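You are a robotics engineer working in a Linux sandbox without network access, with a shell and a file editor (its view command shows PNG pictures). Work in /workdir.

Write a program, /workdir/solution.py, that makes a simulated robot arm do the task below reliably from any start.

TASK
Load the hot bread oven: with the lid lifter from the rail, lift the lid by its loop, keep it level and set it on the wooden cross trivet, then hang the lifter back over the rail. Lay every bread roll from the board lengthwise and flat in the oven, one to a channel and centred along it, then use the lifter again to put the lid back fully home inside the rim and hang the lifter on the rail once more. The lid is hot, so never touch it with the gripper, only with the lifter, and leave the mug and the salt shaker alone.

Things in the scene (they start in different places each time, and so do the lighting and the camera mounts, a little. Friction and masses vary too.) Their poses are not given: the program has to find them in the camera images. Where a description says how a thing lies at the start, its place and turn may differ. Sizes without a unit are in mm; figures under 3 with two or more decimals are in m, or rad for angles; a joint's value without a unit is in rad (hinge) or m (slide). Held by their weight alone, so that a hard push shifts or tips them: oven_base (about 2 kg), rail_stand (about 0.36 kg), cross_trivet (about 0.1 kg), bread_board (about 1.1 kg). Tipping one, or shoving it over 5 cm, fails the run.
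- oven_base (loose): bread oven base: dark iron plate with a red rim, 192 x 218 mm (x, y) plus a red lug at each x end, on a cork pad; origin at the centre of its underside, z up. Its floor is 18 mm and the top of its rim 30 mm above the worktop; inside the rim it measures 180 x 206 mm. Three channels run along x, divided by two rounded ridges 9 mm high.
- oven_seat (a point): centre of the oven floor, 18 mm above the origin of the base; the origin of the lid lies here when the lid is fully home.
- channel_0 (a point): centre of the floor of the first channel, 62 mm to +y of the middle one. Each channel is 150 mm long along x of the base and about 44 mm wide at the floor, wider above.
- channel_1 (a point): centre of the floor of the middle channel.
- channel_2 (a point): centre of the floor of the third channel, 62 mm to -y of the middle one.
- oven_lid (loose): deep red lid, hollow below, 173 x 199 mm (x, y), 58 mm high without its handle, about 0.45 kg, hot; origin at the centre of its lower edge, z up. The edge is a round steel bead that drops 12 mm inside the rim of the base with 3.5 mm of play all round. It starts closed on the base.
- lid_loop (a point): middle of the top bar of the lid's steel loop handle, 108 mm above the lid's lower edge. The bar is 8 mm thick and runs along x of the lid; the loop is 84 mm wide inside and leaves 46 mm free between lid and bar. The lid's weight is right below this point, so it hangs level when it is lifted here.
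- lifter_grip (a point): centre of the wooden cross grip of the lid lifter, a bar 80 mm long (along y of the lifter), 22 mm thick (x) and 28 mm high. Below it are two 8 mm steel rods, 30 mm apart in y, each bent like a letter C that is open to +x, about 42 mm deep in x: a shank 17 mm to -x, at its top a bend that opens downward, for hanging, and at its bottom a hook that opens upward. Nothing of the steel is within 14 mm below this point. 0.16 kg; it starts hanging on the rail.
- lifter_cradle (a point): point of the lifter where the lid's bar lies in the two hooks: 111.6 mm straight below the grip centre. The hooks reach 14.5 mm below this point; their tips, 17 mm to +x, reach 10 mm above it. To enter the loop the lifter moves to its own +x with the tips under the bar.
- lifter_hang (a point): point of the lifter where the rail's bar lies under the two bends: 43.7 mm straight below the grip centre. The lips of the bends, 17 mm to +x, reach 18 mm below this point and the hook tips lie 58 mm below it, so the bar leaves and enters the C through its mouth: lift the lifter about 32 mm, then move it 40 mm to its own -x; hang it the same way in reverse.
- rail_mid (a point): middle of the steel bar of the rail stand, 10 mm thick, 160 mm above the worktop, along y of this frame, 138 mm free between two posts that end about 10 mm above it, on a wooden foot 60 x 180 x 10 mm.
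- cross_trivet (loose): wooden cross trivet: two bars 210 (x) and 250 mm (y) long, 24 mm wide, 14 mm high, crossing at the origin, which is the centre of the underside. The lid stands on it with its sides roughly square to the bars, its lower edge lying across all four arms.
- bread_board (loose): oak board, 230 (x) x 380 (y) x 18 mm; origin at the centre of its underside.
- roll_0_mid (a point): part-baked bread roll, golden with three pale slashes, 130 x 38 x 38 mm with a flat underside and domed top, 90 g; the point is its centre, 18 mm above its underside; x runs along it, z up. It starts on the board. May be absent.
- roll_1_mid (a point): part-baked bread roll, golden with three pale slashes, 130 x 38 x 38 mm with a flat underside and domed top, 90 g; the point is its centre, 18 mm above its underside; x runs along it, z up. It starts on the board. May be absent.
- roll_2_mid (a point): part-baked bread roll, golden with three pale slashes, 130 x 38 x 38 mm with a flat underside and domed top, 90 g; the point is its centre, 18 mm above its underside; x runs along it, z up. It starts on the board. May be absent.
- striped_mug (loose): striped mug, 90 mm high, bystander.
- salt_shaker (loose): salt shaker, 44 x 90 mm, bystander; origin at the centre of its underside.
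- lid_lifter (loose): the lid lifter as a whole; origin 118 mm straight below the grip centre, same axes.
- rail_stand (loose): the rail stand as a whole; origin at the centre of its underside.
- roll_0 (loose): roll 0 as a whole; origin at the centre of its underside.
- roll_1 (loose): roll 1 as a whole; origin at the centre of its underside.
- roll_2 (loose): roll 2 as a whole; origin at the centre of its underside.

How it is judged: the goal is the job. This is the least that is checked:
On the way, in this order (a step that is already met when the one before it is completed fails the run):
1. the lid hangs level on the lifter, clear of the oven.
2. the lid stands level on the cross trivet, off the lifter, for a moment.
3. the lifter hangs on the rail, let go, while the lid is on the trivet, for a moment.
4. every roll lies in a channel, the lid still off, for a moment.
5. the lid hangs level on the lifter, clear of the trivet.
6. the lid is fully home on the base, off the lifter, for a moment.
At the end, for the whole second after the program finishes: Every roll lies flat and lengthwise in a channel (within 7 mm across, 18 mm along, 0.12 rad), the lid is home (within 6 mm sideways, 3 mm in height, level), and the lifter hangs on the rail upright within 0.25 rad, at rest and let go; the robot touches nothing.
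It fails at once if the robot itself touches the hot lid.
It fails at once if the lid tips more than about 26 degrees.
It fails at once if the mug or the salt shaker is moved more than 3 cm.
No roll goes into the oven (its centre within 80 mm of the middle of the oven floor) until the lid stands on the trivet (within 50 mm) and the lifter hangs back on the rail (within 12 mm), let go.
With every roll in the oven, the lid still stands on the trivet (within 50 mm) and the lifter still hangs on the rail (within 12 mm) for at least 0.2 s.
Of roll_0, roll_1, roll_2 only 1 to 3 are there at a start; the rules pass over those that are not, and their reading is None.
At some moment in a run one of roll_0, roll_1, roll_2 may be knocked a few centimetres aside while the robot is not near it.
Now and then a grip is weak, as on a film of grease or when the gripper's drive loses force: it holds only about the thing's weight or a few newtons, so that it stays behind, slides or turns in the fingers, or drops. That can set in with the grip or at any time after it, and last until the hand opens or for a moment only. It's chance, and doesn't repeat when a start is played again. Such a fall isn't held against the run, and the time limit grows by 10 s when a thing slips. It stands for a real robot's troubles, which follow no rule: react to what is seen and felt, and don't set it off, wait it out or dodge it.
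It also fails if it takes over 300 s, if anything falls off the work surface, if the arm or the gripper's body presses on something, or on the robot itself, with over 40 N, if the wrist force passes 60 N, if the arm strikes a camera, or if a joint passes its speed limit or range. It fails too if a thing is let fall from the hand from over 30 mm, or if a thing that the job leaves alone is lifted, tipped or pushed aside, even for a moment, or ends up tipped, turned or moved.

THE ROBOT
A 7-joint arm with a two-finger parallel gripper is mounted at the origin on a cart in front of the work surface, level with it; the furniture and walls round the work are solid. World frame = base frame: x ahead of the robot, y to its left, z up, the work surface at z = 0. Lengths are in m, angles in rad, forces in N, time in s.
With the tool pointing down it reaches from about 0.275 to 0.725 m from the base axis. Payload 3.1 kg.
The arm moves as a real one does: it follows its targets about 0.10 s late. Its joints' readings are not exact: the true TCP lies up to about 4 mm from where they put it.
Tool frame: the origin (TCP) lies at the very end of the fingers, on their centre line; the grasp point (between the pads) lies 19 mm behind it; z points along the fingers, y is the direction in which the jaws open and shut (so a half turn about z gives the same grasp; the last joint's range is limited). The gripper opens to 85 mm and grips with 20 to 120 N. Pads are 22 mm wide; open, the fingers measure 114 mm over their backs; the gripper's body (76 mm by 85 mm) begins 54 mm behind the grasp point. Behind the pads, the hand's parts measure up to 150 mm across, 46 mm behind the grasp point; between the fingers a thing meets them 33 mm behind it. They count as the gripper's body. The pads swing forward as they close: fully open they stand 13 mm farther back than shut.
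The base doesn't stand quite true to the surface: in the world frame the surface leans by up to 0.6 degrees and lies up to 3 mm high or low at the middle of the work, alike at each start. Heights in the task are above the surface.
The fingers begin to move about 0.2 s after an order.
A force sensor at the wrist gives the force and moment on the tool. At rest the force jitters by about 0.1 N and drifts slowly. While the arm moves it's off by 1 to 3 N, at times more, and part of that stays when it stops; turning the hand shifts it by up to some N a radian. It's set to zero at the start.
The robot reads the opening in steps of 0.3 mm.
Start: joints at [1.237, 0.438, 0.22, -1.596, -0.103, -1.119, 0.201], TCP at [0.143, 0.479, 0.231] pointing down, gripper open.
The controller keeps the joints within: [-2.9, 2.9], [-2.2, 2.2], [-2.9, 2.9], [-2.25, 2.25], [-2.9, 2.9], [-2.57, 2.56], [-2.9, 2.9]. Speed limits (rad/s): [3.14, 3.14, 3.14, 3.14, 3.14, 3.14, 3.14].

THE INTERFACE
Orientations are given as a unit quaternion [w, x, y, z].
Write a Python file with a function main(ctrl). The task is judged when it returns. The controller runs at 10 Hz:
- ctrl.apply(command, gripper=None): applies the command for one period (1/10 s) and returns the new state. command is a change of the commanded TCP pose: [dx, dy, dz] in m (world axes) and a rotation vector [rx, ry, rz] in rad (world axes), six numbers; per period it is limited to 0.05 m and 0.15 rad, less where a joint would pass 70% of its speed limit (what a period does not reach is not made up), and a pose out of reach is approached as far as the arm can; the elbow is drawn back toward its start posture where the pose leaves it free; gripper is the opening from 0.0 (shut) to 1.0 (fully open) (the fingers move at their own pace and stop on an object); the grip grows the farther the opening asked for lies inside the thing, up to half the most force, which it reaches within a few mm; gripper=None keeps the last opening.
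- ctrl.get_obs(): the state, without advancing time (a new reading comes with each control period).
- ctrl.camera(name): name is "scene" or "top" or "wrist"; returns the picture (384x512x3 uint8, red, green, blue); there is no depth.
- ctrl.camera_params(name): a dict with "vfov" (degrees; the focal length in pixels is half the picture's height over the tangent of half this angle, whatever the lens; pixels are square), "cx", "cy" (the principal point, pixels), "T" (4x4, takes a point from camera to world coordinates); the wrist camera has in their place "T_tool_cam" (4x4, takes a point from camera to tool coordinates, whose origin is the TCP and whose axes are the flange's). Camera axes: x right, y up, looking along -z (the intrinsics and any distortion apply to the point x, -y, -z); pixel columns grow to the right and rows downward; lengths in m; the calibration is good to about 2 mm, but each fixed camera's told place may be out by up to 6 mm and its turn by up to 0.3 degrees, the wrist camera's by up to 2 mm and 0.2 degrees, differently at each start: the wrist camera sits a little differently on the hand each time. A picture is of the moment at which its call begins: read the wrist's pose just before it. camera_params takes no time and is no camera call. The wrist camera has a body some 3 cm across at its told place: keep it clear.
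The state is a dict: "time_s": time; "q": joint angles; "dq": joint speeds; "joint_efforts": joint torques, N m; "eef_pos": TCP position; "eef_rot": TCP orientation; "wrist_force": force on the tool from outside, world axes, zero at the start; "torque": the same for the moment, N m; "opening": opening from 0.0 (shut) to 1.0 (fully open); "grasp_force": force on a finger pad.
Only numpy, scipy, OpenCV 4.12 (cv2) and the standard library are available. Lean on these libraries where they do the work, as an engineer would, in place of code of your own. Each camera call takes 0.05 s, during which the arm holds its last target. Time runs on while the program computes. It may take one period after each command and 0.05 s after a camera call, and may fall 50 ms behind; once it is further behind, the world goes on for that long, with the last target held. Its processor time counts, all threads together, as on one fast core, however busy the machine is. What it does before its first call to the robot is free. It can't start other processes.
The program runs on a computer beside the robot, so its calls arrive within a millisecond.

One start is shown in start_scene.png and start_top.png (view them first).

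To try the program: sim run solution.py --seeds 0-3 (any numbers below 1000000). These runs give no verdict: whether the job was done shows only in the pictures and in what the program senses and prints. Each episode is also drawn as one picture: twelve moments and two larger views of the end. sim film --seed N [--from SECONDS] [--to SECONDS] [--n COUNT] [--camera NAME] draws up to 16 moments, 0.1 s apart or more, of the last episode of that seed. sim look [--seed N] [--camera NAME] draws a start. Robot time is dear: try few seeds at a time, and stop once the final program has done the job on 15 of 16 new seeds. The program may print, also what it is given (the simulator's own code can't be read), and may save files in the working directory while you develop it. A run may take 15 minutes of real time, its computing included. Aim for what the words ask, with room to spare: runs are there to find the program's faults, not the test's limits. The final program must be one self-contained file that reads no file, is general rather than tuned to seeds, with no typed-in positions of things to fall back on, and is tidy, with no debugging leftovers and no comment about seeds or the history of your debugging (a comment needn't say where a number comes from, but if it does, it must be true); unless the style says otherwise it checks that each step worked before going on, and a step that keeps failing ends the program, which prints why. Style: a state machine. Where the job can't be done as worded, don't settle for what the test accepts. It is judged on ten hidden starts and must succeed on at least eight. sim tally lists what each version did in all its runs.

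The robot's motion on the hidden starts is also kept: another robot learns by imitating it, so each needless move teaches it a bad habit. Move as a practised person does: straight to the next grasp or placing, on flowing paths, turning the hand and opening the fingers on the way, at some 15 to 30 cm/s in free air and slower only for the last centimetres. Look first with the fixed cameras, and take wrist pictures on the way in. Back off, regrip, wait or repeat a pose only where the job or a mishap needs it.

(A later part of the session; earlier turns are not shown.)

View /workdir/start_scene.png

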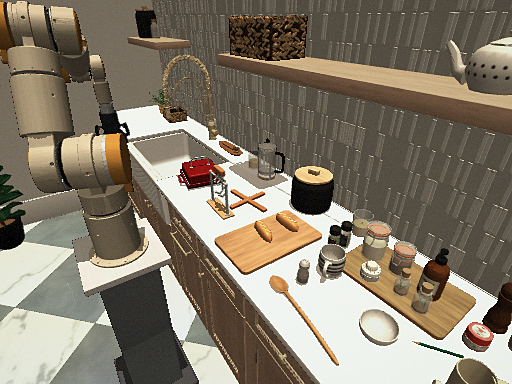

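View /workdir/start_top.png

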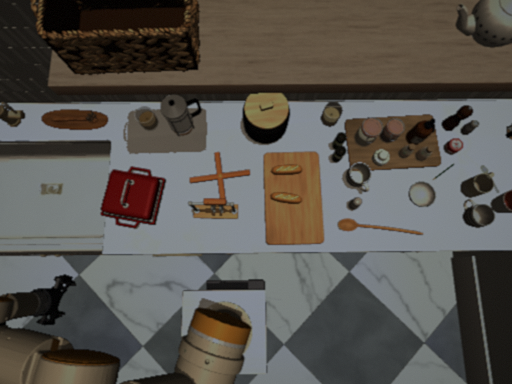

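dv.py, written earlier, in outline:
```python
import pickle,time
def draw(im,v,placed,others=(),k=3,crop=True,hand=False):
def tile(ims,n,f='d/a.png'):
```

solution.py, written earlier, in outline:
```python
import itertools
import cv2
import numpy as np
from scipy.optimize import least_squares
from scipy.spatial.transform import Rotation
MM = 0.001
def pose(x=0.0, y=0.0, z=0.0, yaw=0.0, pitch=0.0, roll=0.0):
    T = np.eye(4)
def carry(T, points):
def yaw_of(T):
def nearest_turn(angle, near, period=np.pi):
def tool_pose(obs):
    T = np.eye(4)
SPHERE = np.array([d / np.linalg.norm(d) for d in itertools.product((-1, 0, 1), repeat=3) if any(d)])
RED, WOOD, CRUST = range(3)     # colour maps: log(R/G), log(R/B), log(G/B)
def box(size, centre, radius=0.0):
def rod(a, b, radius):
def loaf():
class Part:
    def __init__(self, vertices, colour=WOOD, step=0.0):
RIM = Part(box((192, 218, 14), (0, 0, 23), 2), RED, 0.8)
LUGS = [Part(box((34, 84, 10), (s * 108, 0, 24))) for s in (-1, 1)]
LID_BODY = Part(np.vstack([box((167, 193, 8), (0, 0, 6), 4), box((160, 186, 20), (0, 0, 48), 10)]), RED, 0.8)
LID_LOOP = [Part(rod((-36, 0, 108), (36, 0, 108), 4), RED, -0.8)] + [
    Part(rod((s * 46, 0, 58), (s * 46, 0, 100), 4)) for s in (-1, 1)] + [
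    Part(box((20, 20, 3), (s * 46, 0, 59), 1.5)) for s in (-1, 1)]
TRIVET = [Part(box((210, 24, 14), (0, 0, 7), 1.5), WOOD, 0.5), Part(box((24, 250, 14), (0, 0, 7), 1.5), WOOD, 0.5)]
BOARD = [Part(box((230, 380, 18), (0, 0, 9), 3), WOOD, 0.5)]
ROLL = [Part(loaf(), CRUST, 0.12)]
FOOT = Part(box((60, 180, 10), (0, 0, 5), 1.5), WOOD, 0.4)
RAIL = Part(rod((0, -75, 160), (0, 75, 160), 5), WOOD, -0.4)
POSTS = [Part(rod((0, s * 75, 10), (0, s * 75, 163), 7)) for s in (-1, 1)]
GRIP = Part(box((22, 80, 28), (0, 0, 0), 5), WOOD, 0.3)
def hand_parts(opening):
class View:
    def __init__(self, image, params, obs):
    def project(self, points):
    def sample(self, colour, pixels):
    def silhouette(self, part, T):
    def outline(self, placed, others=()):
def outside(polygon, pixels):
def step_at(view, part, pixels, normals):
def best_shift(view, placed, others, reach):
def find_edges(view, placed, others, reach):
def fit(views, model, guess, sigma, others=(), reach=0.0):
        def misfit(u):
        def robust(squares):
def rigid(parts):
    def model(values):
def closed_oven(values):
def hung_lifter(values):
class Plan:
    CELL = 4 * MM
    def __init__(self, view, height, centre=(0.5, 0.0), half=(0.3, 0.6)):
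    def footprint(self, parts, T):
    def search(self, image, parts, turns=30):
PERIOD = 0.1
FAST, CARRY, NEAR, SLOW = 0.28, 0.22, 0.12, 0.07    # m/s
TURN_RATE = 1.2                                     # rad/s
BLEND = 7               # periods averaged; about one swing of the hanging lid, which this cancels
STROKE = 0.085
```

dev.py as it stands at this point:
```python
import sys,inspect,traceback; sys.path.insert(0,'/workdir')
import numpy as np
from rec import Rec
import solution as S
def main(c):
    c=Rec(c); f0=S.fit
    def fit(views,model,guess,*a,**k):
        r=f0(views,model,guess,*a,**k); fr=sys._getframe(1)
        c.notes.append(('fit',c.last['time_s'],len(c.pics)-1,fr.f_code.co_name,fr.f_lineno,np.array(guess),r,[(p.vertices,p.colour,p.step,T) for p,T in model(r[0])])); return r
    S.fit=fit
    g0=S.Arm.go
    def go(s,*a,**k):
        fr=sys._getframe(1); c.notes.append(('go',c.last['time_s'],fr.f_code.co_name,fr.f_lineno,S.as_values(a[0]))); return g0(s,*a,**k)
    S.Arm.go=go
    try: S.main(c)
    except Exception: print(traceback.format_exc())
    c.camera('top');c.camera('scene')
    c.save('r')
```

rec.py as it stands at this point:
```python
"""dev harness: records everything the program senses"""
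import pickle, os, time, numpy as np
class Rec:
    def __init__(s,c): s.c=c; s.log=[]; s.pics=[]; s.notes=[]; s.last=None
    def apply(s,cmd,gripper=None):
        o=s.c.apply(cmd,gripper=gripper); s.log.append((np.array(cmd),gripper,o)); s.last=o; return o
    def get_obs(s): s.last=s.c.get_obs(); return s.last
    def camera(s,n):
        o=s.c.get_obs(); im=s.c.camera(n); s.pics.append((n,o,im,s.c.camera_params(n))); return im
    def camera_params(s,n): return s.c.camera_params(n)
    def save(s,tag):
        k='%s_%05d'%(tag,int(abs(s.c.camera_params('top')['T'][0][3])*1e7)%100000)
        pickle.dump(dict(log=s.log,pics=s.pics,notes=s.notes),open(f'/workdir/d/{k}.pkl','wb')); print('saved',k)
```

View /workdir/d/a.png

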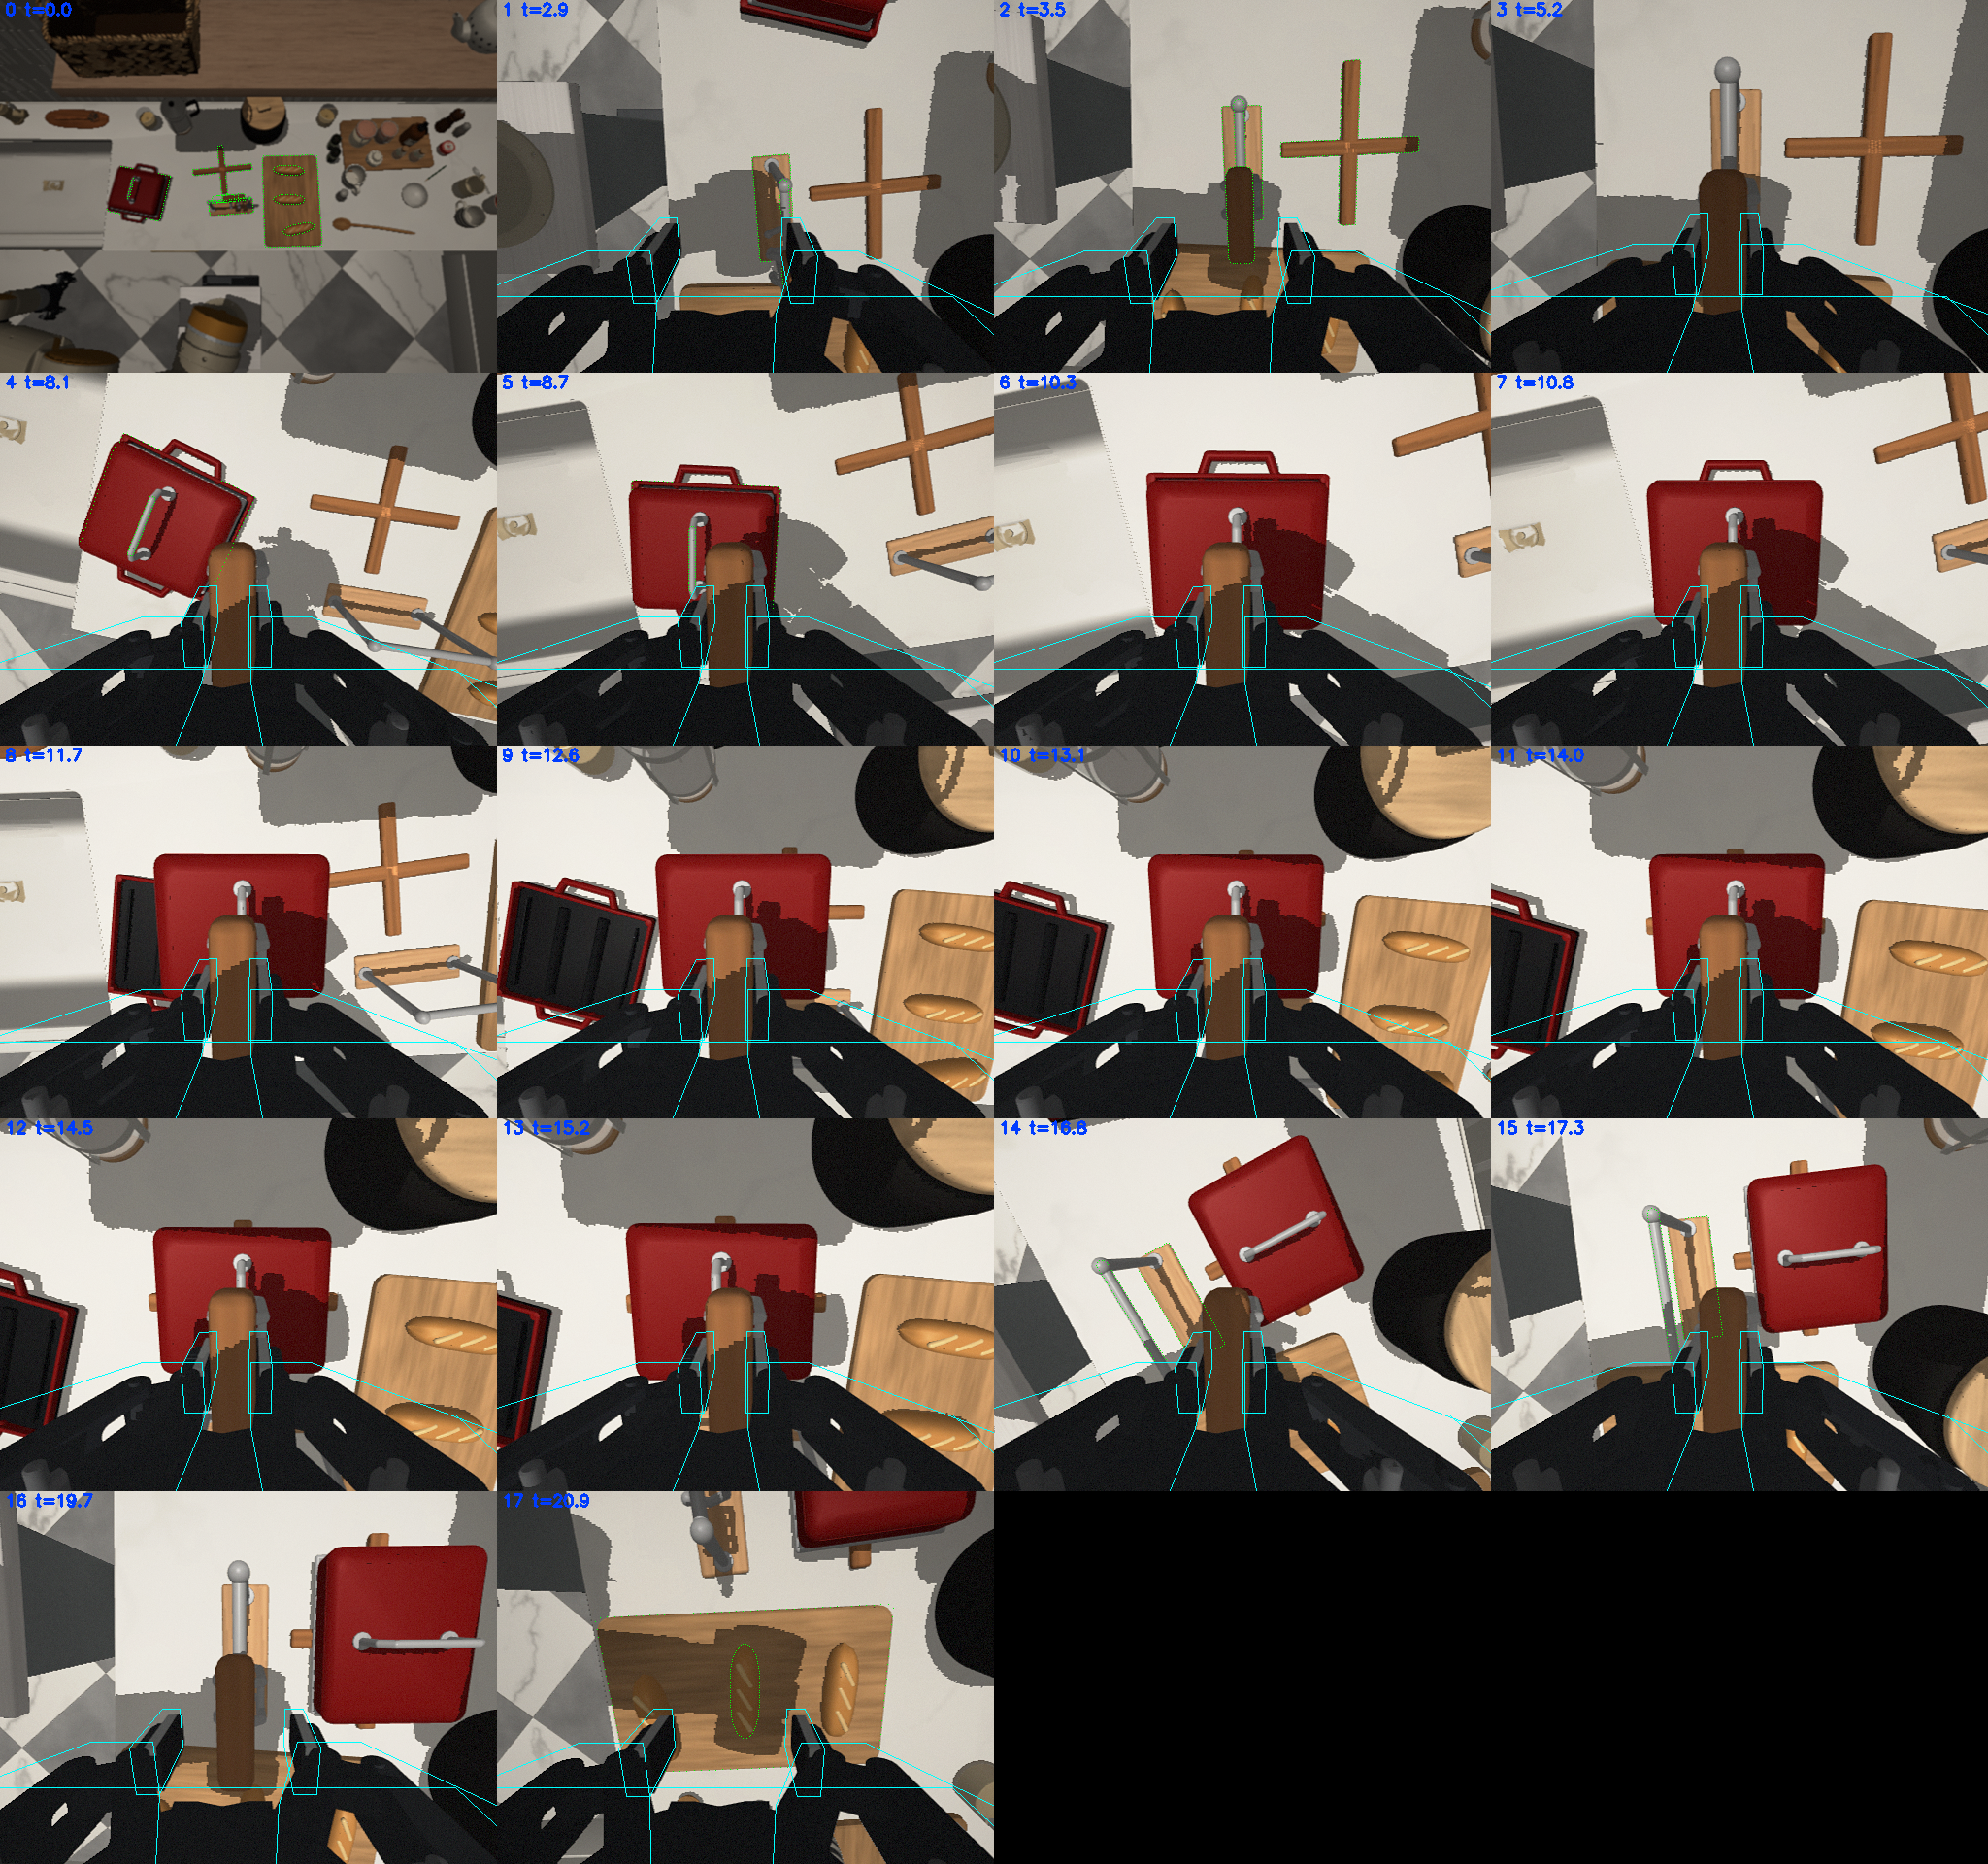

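```bash
cd /workdir; cat > t5.py <<'E'
from solution import *
from dv import draw,tile
import pickle
from scipy.optimize import minimize
np.set_printoptions(precision=2,suppress=True,linewidth=190)
d=pickle.load(open('d/r_06963.pkl','rb'))
def V(i):
    n,o,im,p=d['pics'][i]; v=View(im,p,o); v.raw=im; return v
def mk(s):
    w,r,wb,hb,fl,ch=s
    body=Part(np.vstack([box((wb,wb+26,10),(0,0,hb+5),4.9),box((w,w+26,2*r+1),(0,0,58-r-.5),r)]),RED,.8)
    P=[body,Part(rod((-ch,0,108),(ch,0,108),4),RED,-.8)]
    for q in(-1,1):
        a=np.linspace(0,2*np.pi,16,endpoint=False)
        P+=[Part(rod((q*ch,0,108),(q*46,0,108-46+ch),4),RED,-.8),Part(rod((q*46,0,108-46+ch),(q*46,0,62),4),RED,-.8),Part(np.array([(q*46+fl*np.cos(b),fl*np.sin(b),z) for b in a for z in(58,60)])*MM,RED,-.8)]
    return P
G=[[V(i) for i in (14,15,16,38,39,54)],[V(i) for i in (12,13,41,42)]]
def res(z,show=False):
    m=rigid(mk(z[:6]));r=[];ims=[]
    for k in range(2):
      pl=m((z[6+3*k]/1e3,z[7+3*k]/1e3,z[12]/1e3,z[8+3*k]/100))
      for v in G[k]:
        for i,p,n in v.outline(pl):
            uv=v.project(carry(pl[0][1],p)); r.extend(np.mean([np.clip(step_at(v,pl[i][0],uv+o*n,n),0,2)*w for o,w in((-1,.5),(0,1),(1,.5))],0))
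        if show: ims.append(draw(v.raw,v,pl,k=3))
    if show: tile(ims,4)
    return -np.mean(r)
z=np.array([167,10,167,5,9,38,635,0,11,635,0,11,12.])
r=minimize(res,z,method='Nelder-Mead',options=dict(maxfev=900,adaptive=True,initial_simplex=np.vstack([z,z+np.eye(13)*2])));print(r.x,r.fun);res(r.x,True)
E
python3 t5.py
python3 - <<'E'
s=open('/workdir/dev.py').read()
s=s.replace("    c.camera('top');c.camera('scene')\n    c.save('r')","    finally: c.save('r')")
open('/workdir/dev.py','w').write(s)
s=open('/workdir/rec.py').read()
s=s.replace("s.last=o; return o","s.last=o\n        if np.linalg.norm(o['wrist_force'])>25: s.save('r',0)\n        return o").replace("def save(s,tag):","def save(s,tag,say=1):").replace("; print('saved',k)","\n        if say: print('saved',k)")
open('/workdir/rec.py','w').write(s)
E
sim film --seed 1 --from 4.5 --to 18.1 --n 16 --camera wrist
```

View /workdir/d/a.png

```text
[167.27  11.76 163.16   2.93   9.84  34.9  637.83   1.16  10.96 635.68   1.17  10.83  15.85] -0.8782938122749329
picture: /workdir/pics/part_0_1.png
```

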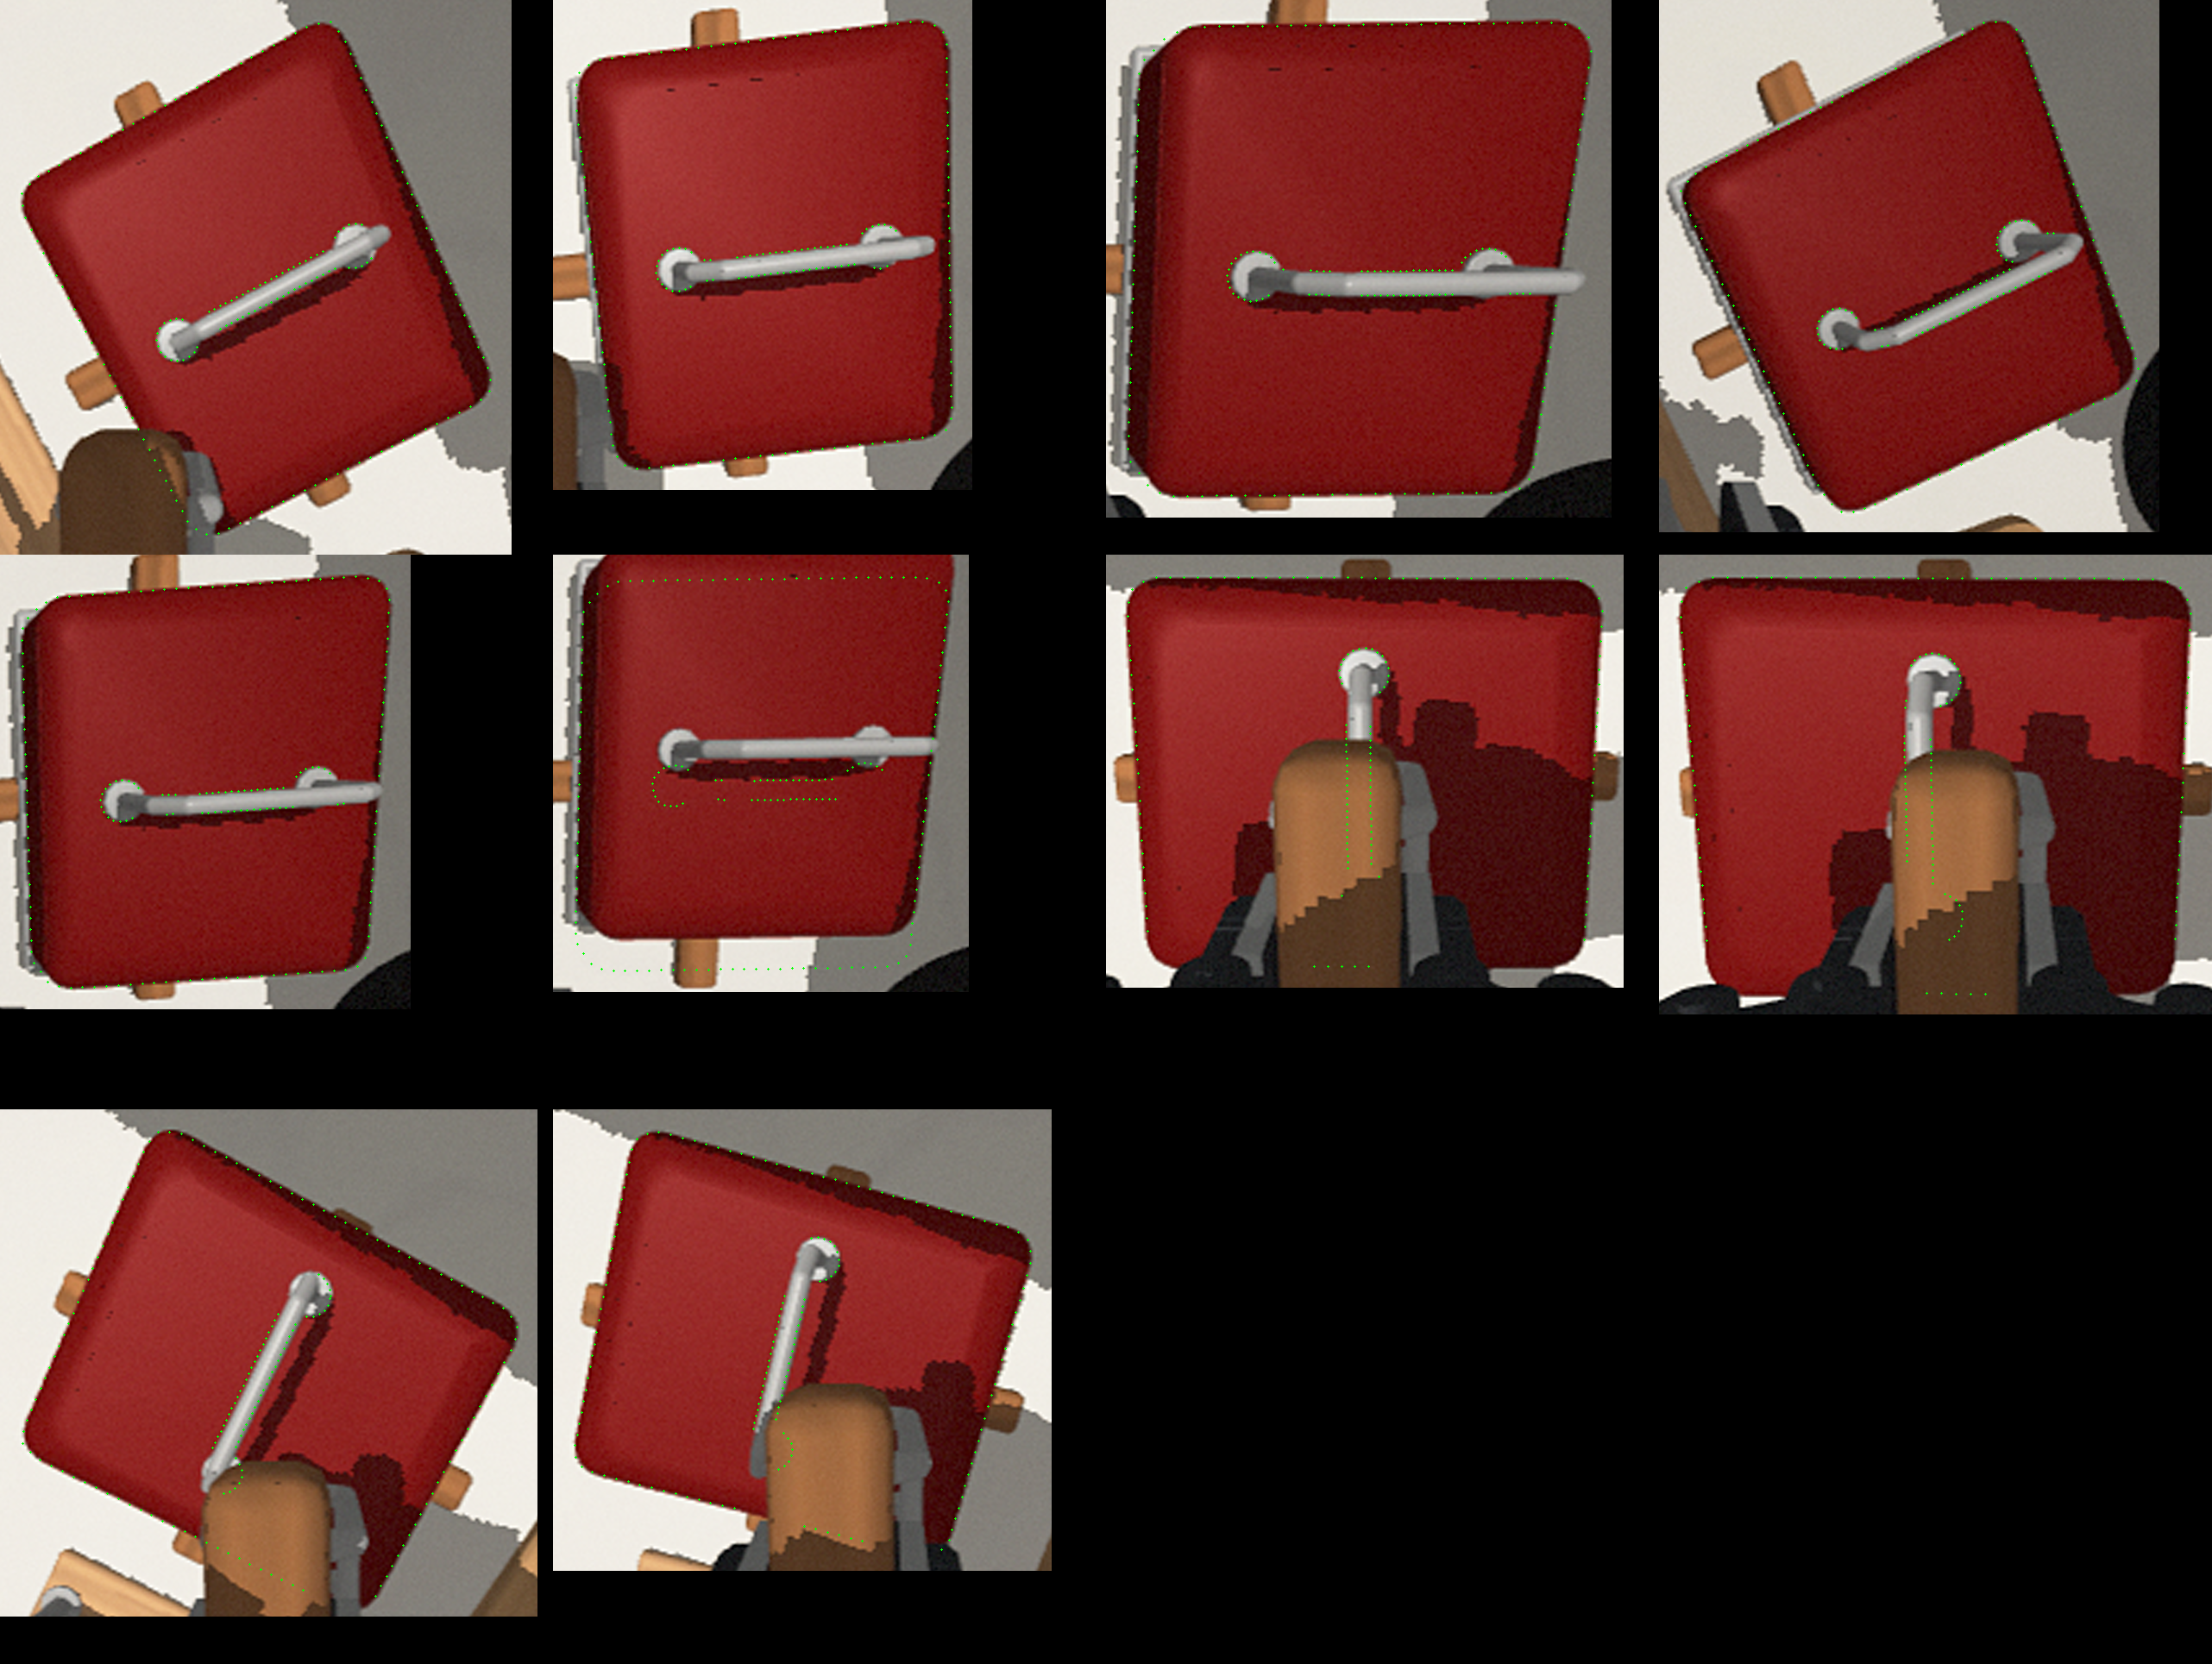

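View /workdir/pics/part_0_1.png

```bash
cd /workdir; python3 show.py r_06963 lp 20.8 31.9 | cut -c1-150 | awk 'NR<34 || (NR>62 && NR<100)'; python3 show.py r_06963 p 21 53
```

View /workdir/d/a.png

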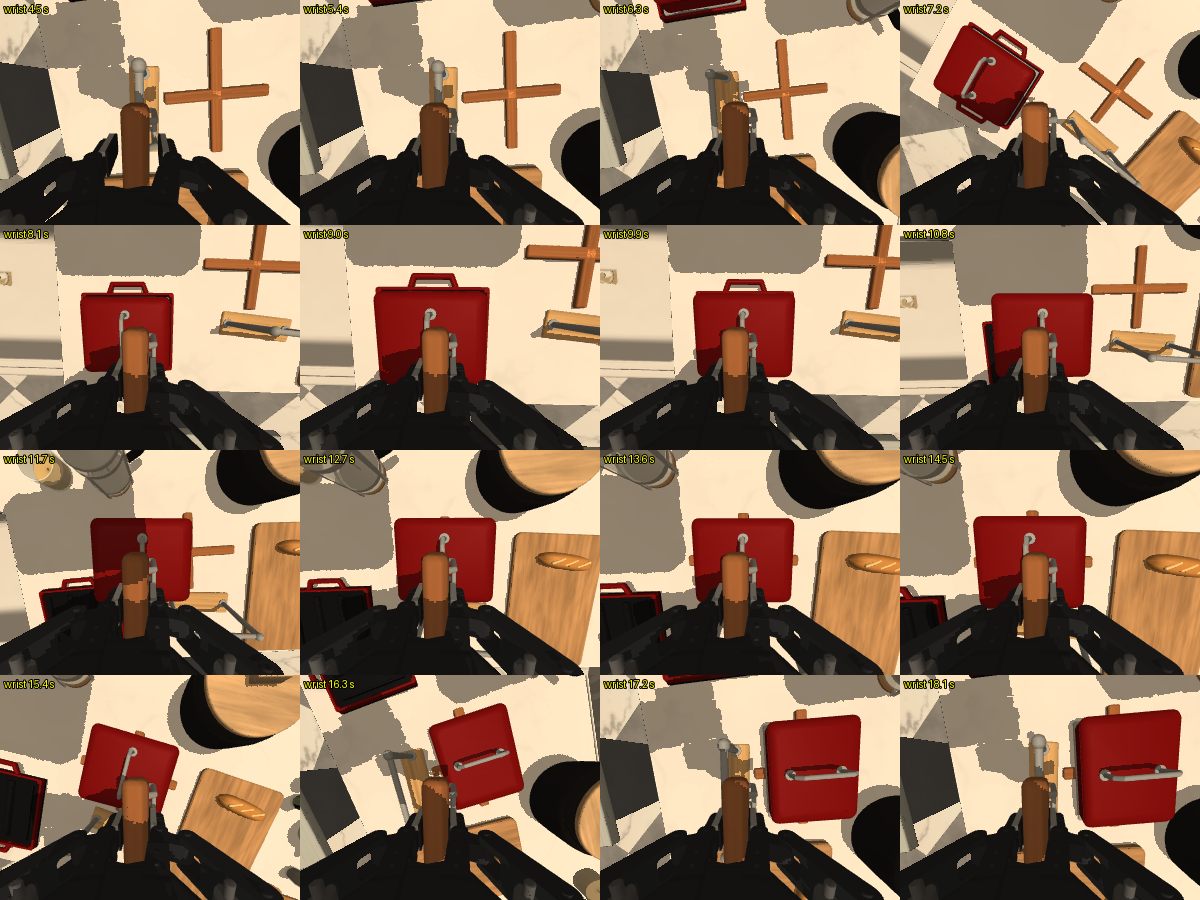

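```text
20.88 [ 495.7 -228.7  217.3 1549.8   -4.9    2. ] [ 0.  -0.5  0.2] [-0.02  0.04 -0.  ] 65.0 0.0
   -> pick_roll 555 [ 0.4983 -0.2763  0.0787  1.5466  0.      0.    ]
21.02 [ 497.8 -245.1  195.7 1544.4   -1.1   -0.7] [-1.2  0.3  1.3] [-0.01  0.05  0.02] 65.0 0.0
21.12 [ 500.3 -252.9  178.1 1547.2    0.8   -6.1] [0.7 0.7 0.3] [-0.01 -0.01 -0.  ] 65.0 0.0
21.23 [ 498.9 -260.9  156.8 1546.    -0.2   -2.4] [ 1.  -0.7  0.1] [-0.02  0.01 -0.01] 65.0 0.0
21.32 [ 498.8 -267.3  137.6 1545.5   -0.6   -1.6] [ 0.1 -0.6 -0.2] [-0.04  0.02  0.01] 65.0 0.0
   -> pick_roll 557 [ 0.4979 -0.2765  0.0294  1.5478  0.      0.    ]
21.48 [ 498.  -272.3  118.1 1545.4   -1.2    0.5] [-1.1  0.2  0.9] [ 0.01  0.07 -0.  ] 65.0 0.0
21.57 [ 500.1 -275.5  106.4 1547.3    2.    -5. ] [-0.1  0.8  0.1] [-0.02 -0.03  0.  ] 65.0 0.0
21.68 [ 498.4 -276.6   91.8 1548.4    0.4   -1.1] [-0.5  0.1 -0.2] [-0.03  0.   -0.01] 65.0 0.0
21.77 [ 497.6 -277.5   79.7 1545.9   -0.1   -0.2] [ 0.   0.6 -0.1] [-0.01 -0.01 -0.  ] 65.0 0.0
21.88 [ 497.1 -279.    69.2 1542.9    0.6   -0.8] [-0.1 -0.4  0. ] [-0.  0.  0.] 65.0 0.0
21.98 [ 496.7 -279.3   58.8 1542.     0.7   -0.4] [-0.6 -0.3  0.4] [-0.03  0.02 -0.01] 65.0 0.0
22.07 [ 497.3 -277.9   50.  1544.3    0.1   -0.1] [-0.1 -0.2  0.2] [ 0.01  0.   -0.01] 65.0 0.0
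22.18 [ 497.9 -277.    43.3 1546.4    0.2   -0.3] [-0.2  0.1 -0.1] [ 0.01 -0.    0.  ] 65.0 0.0
22.27 [ 498.2 -276.5   38.  1547.5    0.4   -0.5] [-0.4  0.1  0. ] [-0.   -0.01  0.  ] 65.0 0.0
22.38 [ 498.3 -276.3   34.  1548.1    0.4   -0.5] [ 0.   0.6 -0. ] [0.   0.   0.01] 65.0 0.0
22.48 [ 498.2 -276.2   31.4 1548.3    0.4   -0.3] [ 0.1  0.1 -0.1] [-0.    0.01 -0.  ] 65.0 0.0
22.57 [ 498.1 -276.2   30.1 1548.2    0.3   -0.2] [-0.3  0.3  0.1] [-0.01 -0.    0.01] 65.0 0.0
22.68 [ 498.1 -276.4   30.  1548.     0.5   -0.4] [-0.1 -0.4 -0.1] [-0.01  0.01 -0.  ] 52.0 0.0
22.77 [ 498.  -276.5   30.  1547.8    0.7   -0.3] [ 0.6 -0.1  0.4] [-0.    0.07 -0.01] 36.9 0.5
22.88 [ 498.7 -276.8   30.3 1547.9    1.3   -1.9] [0.9 0.6 0.5] [ 0.02 -0.08  0.01] 35.7 60.9
22.98 [ 498.6 -276.8   30.3 1547.8    1.4   -1.5] [ 0.7  1.1 10.2] [ 0.16  0.01 -0.01] 35.7 62.2
   -> pick_roll 560 [ 0.4979 -0.2765  0.0894  1.5478  0.      0.    ]
23.12 [ 498.6 -276.8   30.3 1547.8    1.4   -1.5] [ 0.4  1.3 11.9] [0.27 0.02 0.  ] 35.7 62.4
23.23 [ 498.5 -276.8   30.3 1548.1    1.3   -1.1] [ 2.4 -0.7  2.8] [-0.13 -0.33  0.  ] 35.7 61.2
23.32 [ 494.2 -275.8   33.2 1549.6   -0.8    9.2] [-0.3  0.3 -2.3] [-0.    0.   -0.02] 35.7 60.9
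   -> pick_roll 561 [ 0.4967 -0.208   0.27    1.5472  0.      0.    ]
23.43 [ 493.7 -274.6   43.9 1549.9   -1.3    9.9] [-0.2  0.1 -1.3] [-0.02  0.01 -0.  ] 35.7 60.9
23.52 [ 495.8 -272.6   58.9 1550.5   -1.3    5.7] [ 0.4  0.9 -2. ] [-0.01 -0.04  0.  ] 35.7 60.9
23.62 [ 496.9 -271.1   77.  1548.4   -0.3    2.2] [ 0.9  0.1 -1. ] [-0.01 -0.02 -0.  ] 35.7 60.9
23.73 [ 495.8 -268.5   97.2 1545.3   -0.1    2.1] [-0.4  0.  -1. ] [-0.02 -0.01 -0.01] 35.7 60.9
23.82 [ 495.1 -264.1  120.5 1545.1    0.5    2. ] [ 1.2 -0.3 -0.5] [-0.03 -0.    0.01] 35.7 60.9
26.62 [ 534.3  351.6  148.  -124.    -5.2    5.5] [ 0.6 -0.4 -0. ] [-0.06 -0.1  -0.02] 35.7 60.8
26.73 [ 533.6  370.6  134.7 -143.4   -2.2    6.7] [ 0.1 -0.5 -0.7] [ 0.03 -0.01 -0.01] 35.7 60.8
26.82 [ 533.4  383.8  121.8 -160.7   -0.3    4.6] [-0.5 -0.6 -1.2] [ 0.02 -0.02 -0.  ] 35.7 60.8
   -> pick_roll 570 [ 0.5339  0.4035  0.032  -0.1879  0.      0.    ]
26.98 [ 532.3  393.3  107.3 -175.7    3.1   -1.9] [-0.8 -1.3 -0.5] [-0.06  0.07 -0.01] 35.7 60.8
27.07 [ 535.5  398.9   98.4 -184.3   -2.7    0.7] [ 2.  -0.7 -0.2] [-0.01 -0.09 -0.01] 35.7 60.8
27.18 [ 534.   403.6   85.7 -186.2    0.4    0.3] [-0.4 -0.8 -1.3] [-0.02  0.06 -0.01] 35.7 60.8
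27.27 [ 536.   405.    77.  -188.    -2.9    3.3] [ 1.5 -0.8 -0.8] [-0.03 -0.07 -0.01] 35.7 60.8
27.38 [ 535.   404.9   67.9 -186.6   -2.5    1.3] [ 0.8 -0.5 -1.2] [-0.04 -0.01 -0.  ] 35.7 60.8
27.48 [ 533.4  405.3   59.  -184.7   -0.8    0.2] [ 0.1 -0.1 -0.7] [-0.02 -0.   -0.01] 35.7 60.8
27.57 [ 532.7  405.5   51.4 -183.4   -0.4   -0.7] [ 0.5 -0.4 -0.9] [-0.03 -0.03 -0.02] 35.7 60.8
27.68 [ 532.1  405.9   45.5 -182.7    0.2   -0.6] [ 0.2 -0.2 -1.3] [-0.   -0.02 -0.01] 35.7 60.8
27.77 [ 533.1  404.6   41.  -185.    -0.2   -0.7] [ 0.5 -0.7 -0.9] [-0.03 -0.02 -0.02] 35.7 60.8
27.88 [ 534.   403.3   37.4 -187.3   -0.4   -0.8] [ 0.5 -1.1 -0.8] [-0.03 -0.03 -0.01] 35.7 60.8
27.98 [ 534.5  402.8   34.7 -188.5   -0.3   -0.5] [ 0.6 -0.8  4.3] [ 0.1   0.27 -0.01] 35.7 61.6
28.07 [ 534.7  402.7   34.3 -188.4   -0.6   -0.4] [-2.9 -2.5 16.7] [-0.09  1.36  0.05] 35.7 63.0
28.18 [ 534.7  402.7   34.2 -188.5   -1.    -0.7] [-4.8 -3.7 20.7] [-0.29  1.76  0.06] 35.7 63.5
28.27 [ 534.1  403.1   31.6 -188.4    0.1    0. ] [ 0.2 -1.  -0.7] [-0.05 -0.01 -0.01] 47.4 0.0
   -> pick_roll 574 [ 0.5339  0.4035  0.122  -0.1879  0.      0.    ]
28.38 [ 533.8  403.3   31.3 -188.1    0.6    0. ] [ 1.1 -0.8  0.5] [-0.02 -0.03  0.01] 47.9 0.0
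28.48 [ 533.2  403.7   31.2 -188.1    2.6    0.5] [ 0.9 -0.7 -0.6] [ 0.01 -0.07 -0.  ] 47.9 0.0
28.57 [ 532.   402.5   37.3 -187.9    5.    -3.6] [ 1.4 -0.9 -1.1] [-0.04 -0.02 -0.01] 47.9 0.0
28.68 [ 532.3  401.9   49.7 -187.5    2.7   -4.5] [ 0.8 -1.1  0.3] [-0.03 -0.03 -0.  ] 47.9 0.0
   -> pick_roll 548 [ 0.5339  0.132   0.27   -0.1879  0.      0.    ]
28.82 [ 534.4  402.3   67.3 -186.5   -3.2   -1.2] [ 0.8 -0.7 -0.7] [ 0.02 -0.08 -0.  ] 47.9 0.0
28.93 [ 534.2  399.2   80.3 -187.2   -0.8   -0.5] [ 0.9 -0.1 -0.8] [ 0.02 -0.01 -0.01] 47.9 0.0
29.02 [ 536.3  392.6   99.6 -188.5   -4.4    3.5] [1.4 0.8 0.8] [-0.   -0.05 -0.01] 61.2 0.0
29.12 [ 535.9  382.6  118.3 -187.2   -4.     5. ] [ 1.9 -0.3  0.4] [ 0.   -0.03 -0.02] 65.0 0.0
29.23 [ 535.2  369.9  135.6 -184.9   -3.3    7. ] [ 0.1 -1.3 -0. ] [ 0.01 -0.01 -0.  ] 65.0 0.0
29.32 [ 535.4  351.6  151.7 -184.8   -3.9    6.7] [ 1.4 -0.9  1.1] [-0.01 -0.03 -0.01] 65.0 0.0
29.43 [ 535.6  329.9  166.5 -184.7   -4.4    6.4] [ 0.6 -0.4  1.2] [-0.01 -0.02 -0.  ] 65.0 0.0
29.52 [ 535.7  304.9  180.2 -185.3   -4.7    5.5] [-0.1  1.1 -1.1] [-0.03 -0.03 -0.01] 65.0 0.0
29.62 [ 535.8  279.6  193.7 -185.9   -5.1    4.8] [-0.2  0.4 -1.3] [-0.04 -0.02 -0.  ] 65.0 0.0
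29.73 [ 535.9  254.9  207.3 -185.9   -5.6    4.7] [ 0.1 -0.3 -0.5] [-0.04 -0.04 -0.01] 65.0 0.0
29.82 [ 535.9  230.1  220.8 -185.9   -6.     4.5] [1.1 0.7 0.3] [-0.03 -0.01 -0.  ] 65.0 0.0
   -> pick_roll 549 [ 0.55   -0.208   0.27    1.5086  0.      0.    ]
29.93 [ 536.1  205.3  234.2 -181.    -6.9    4.4] [ 1.5  0.1 -0.8] [-0.04 -0.01 -0.01] 65.0 0.0
```

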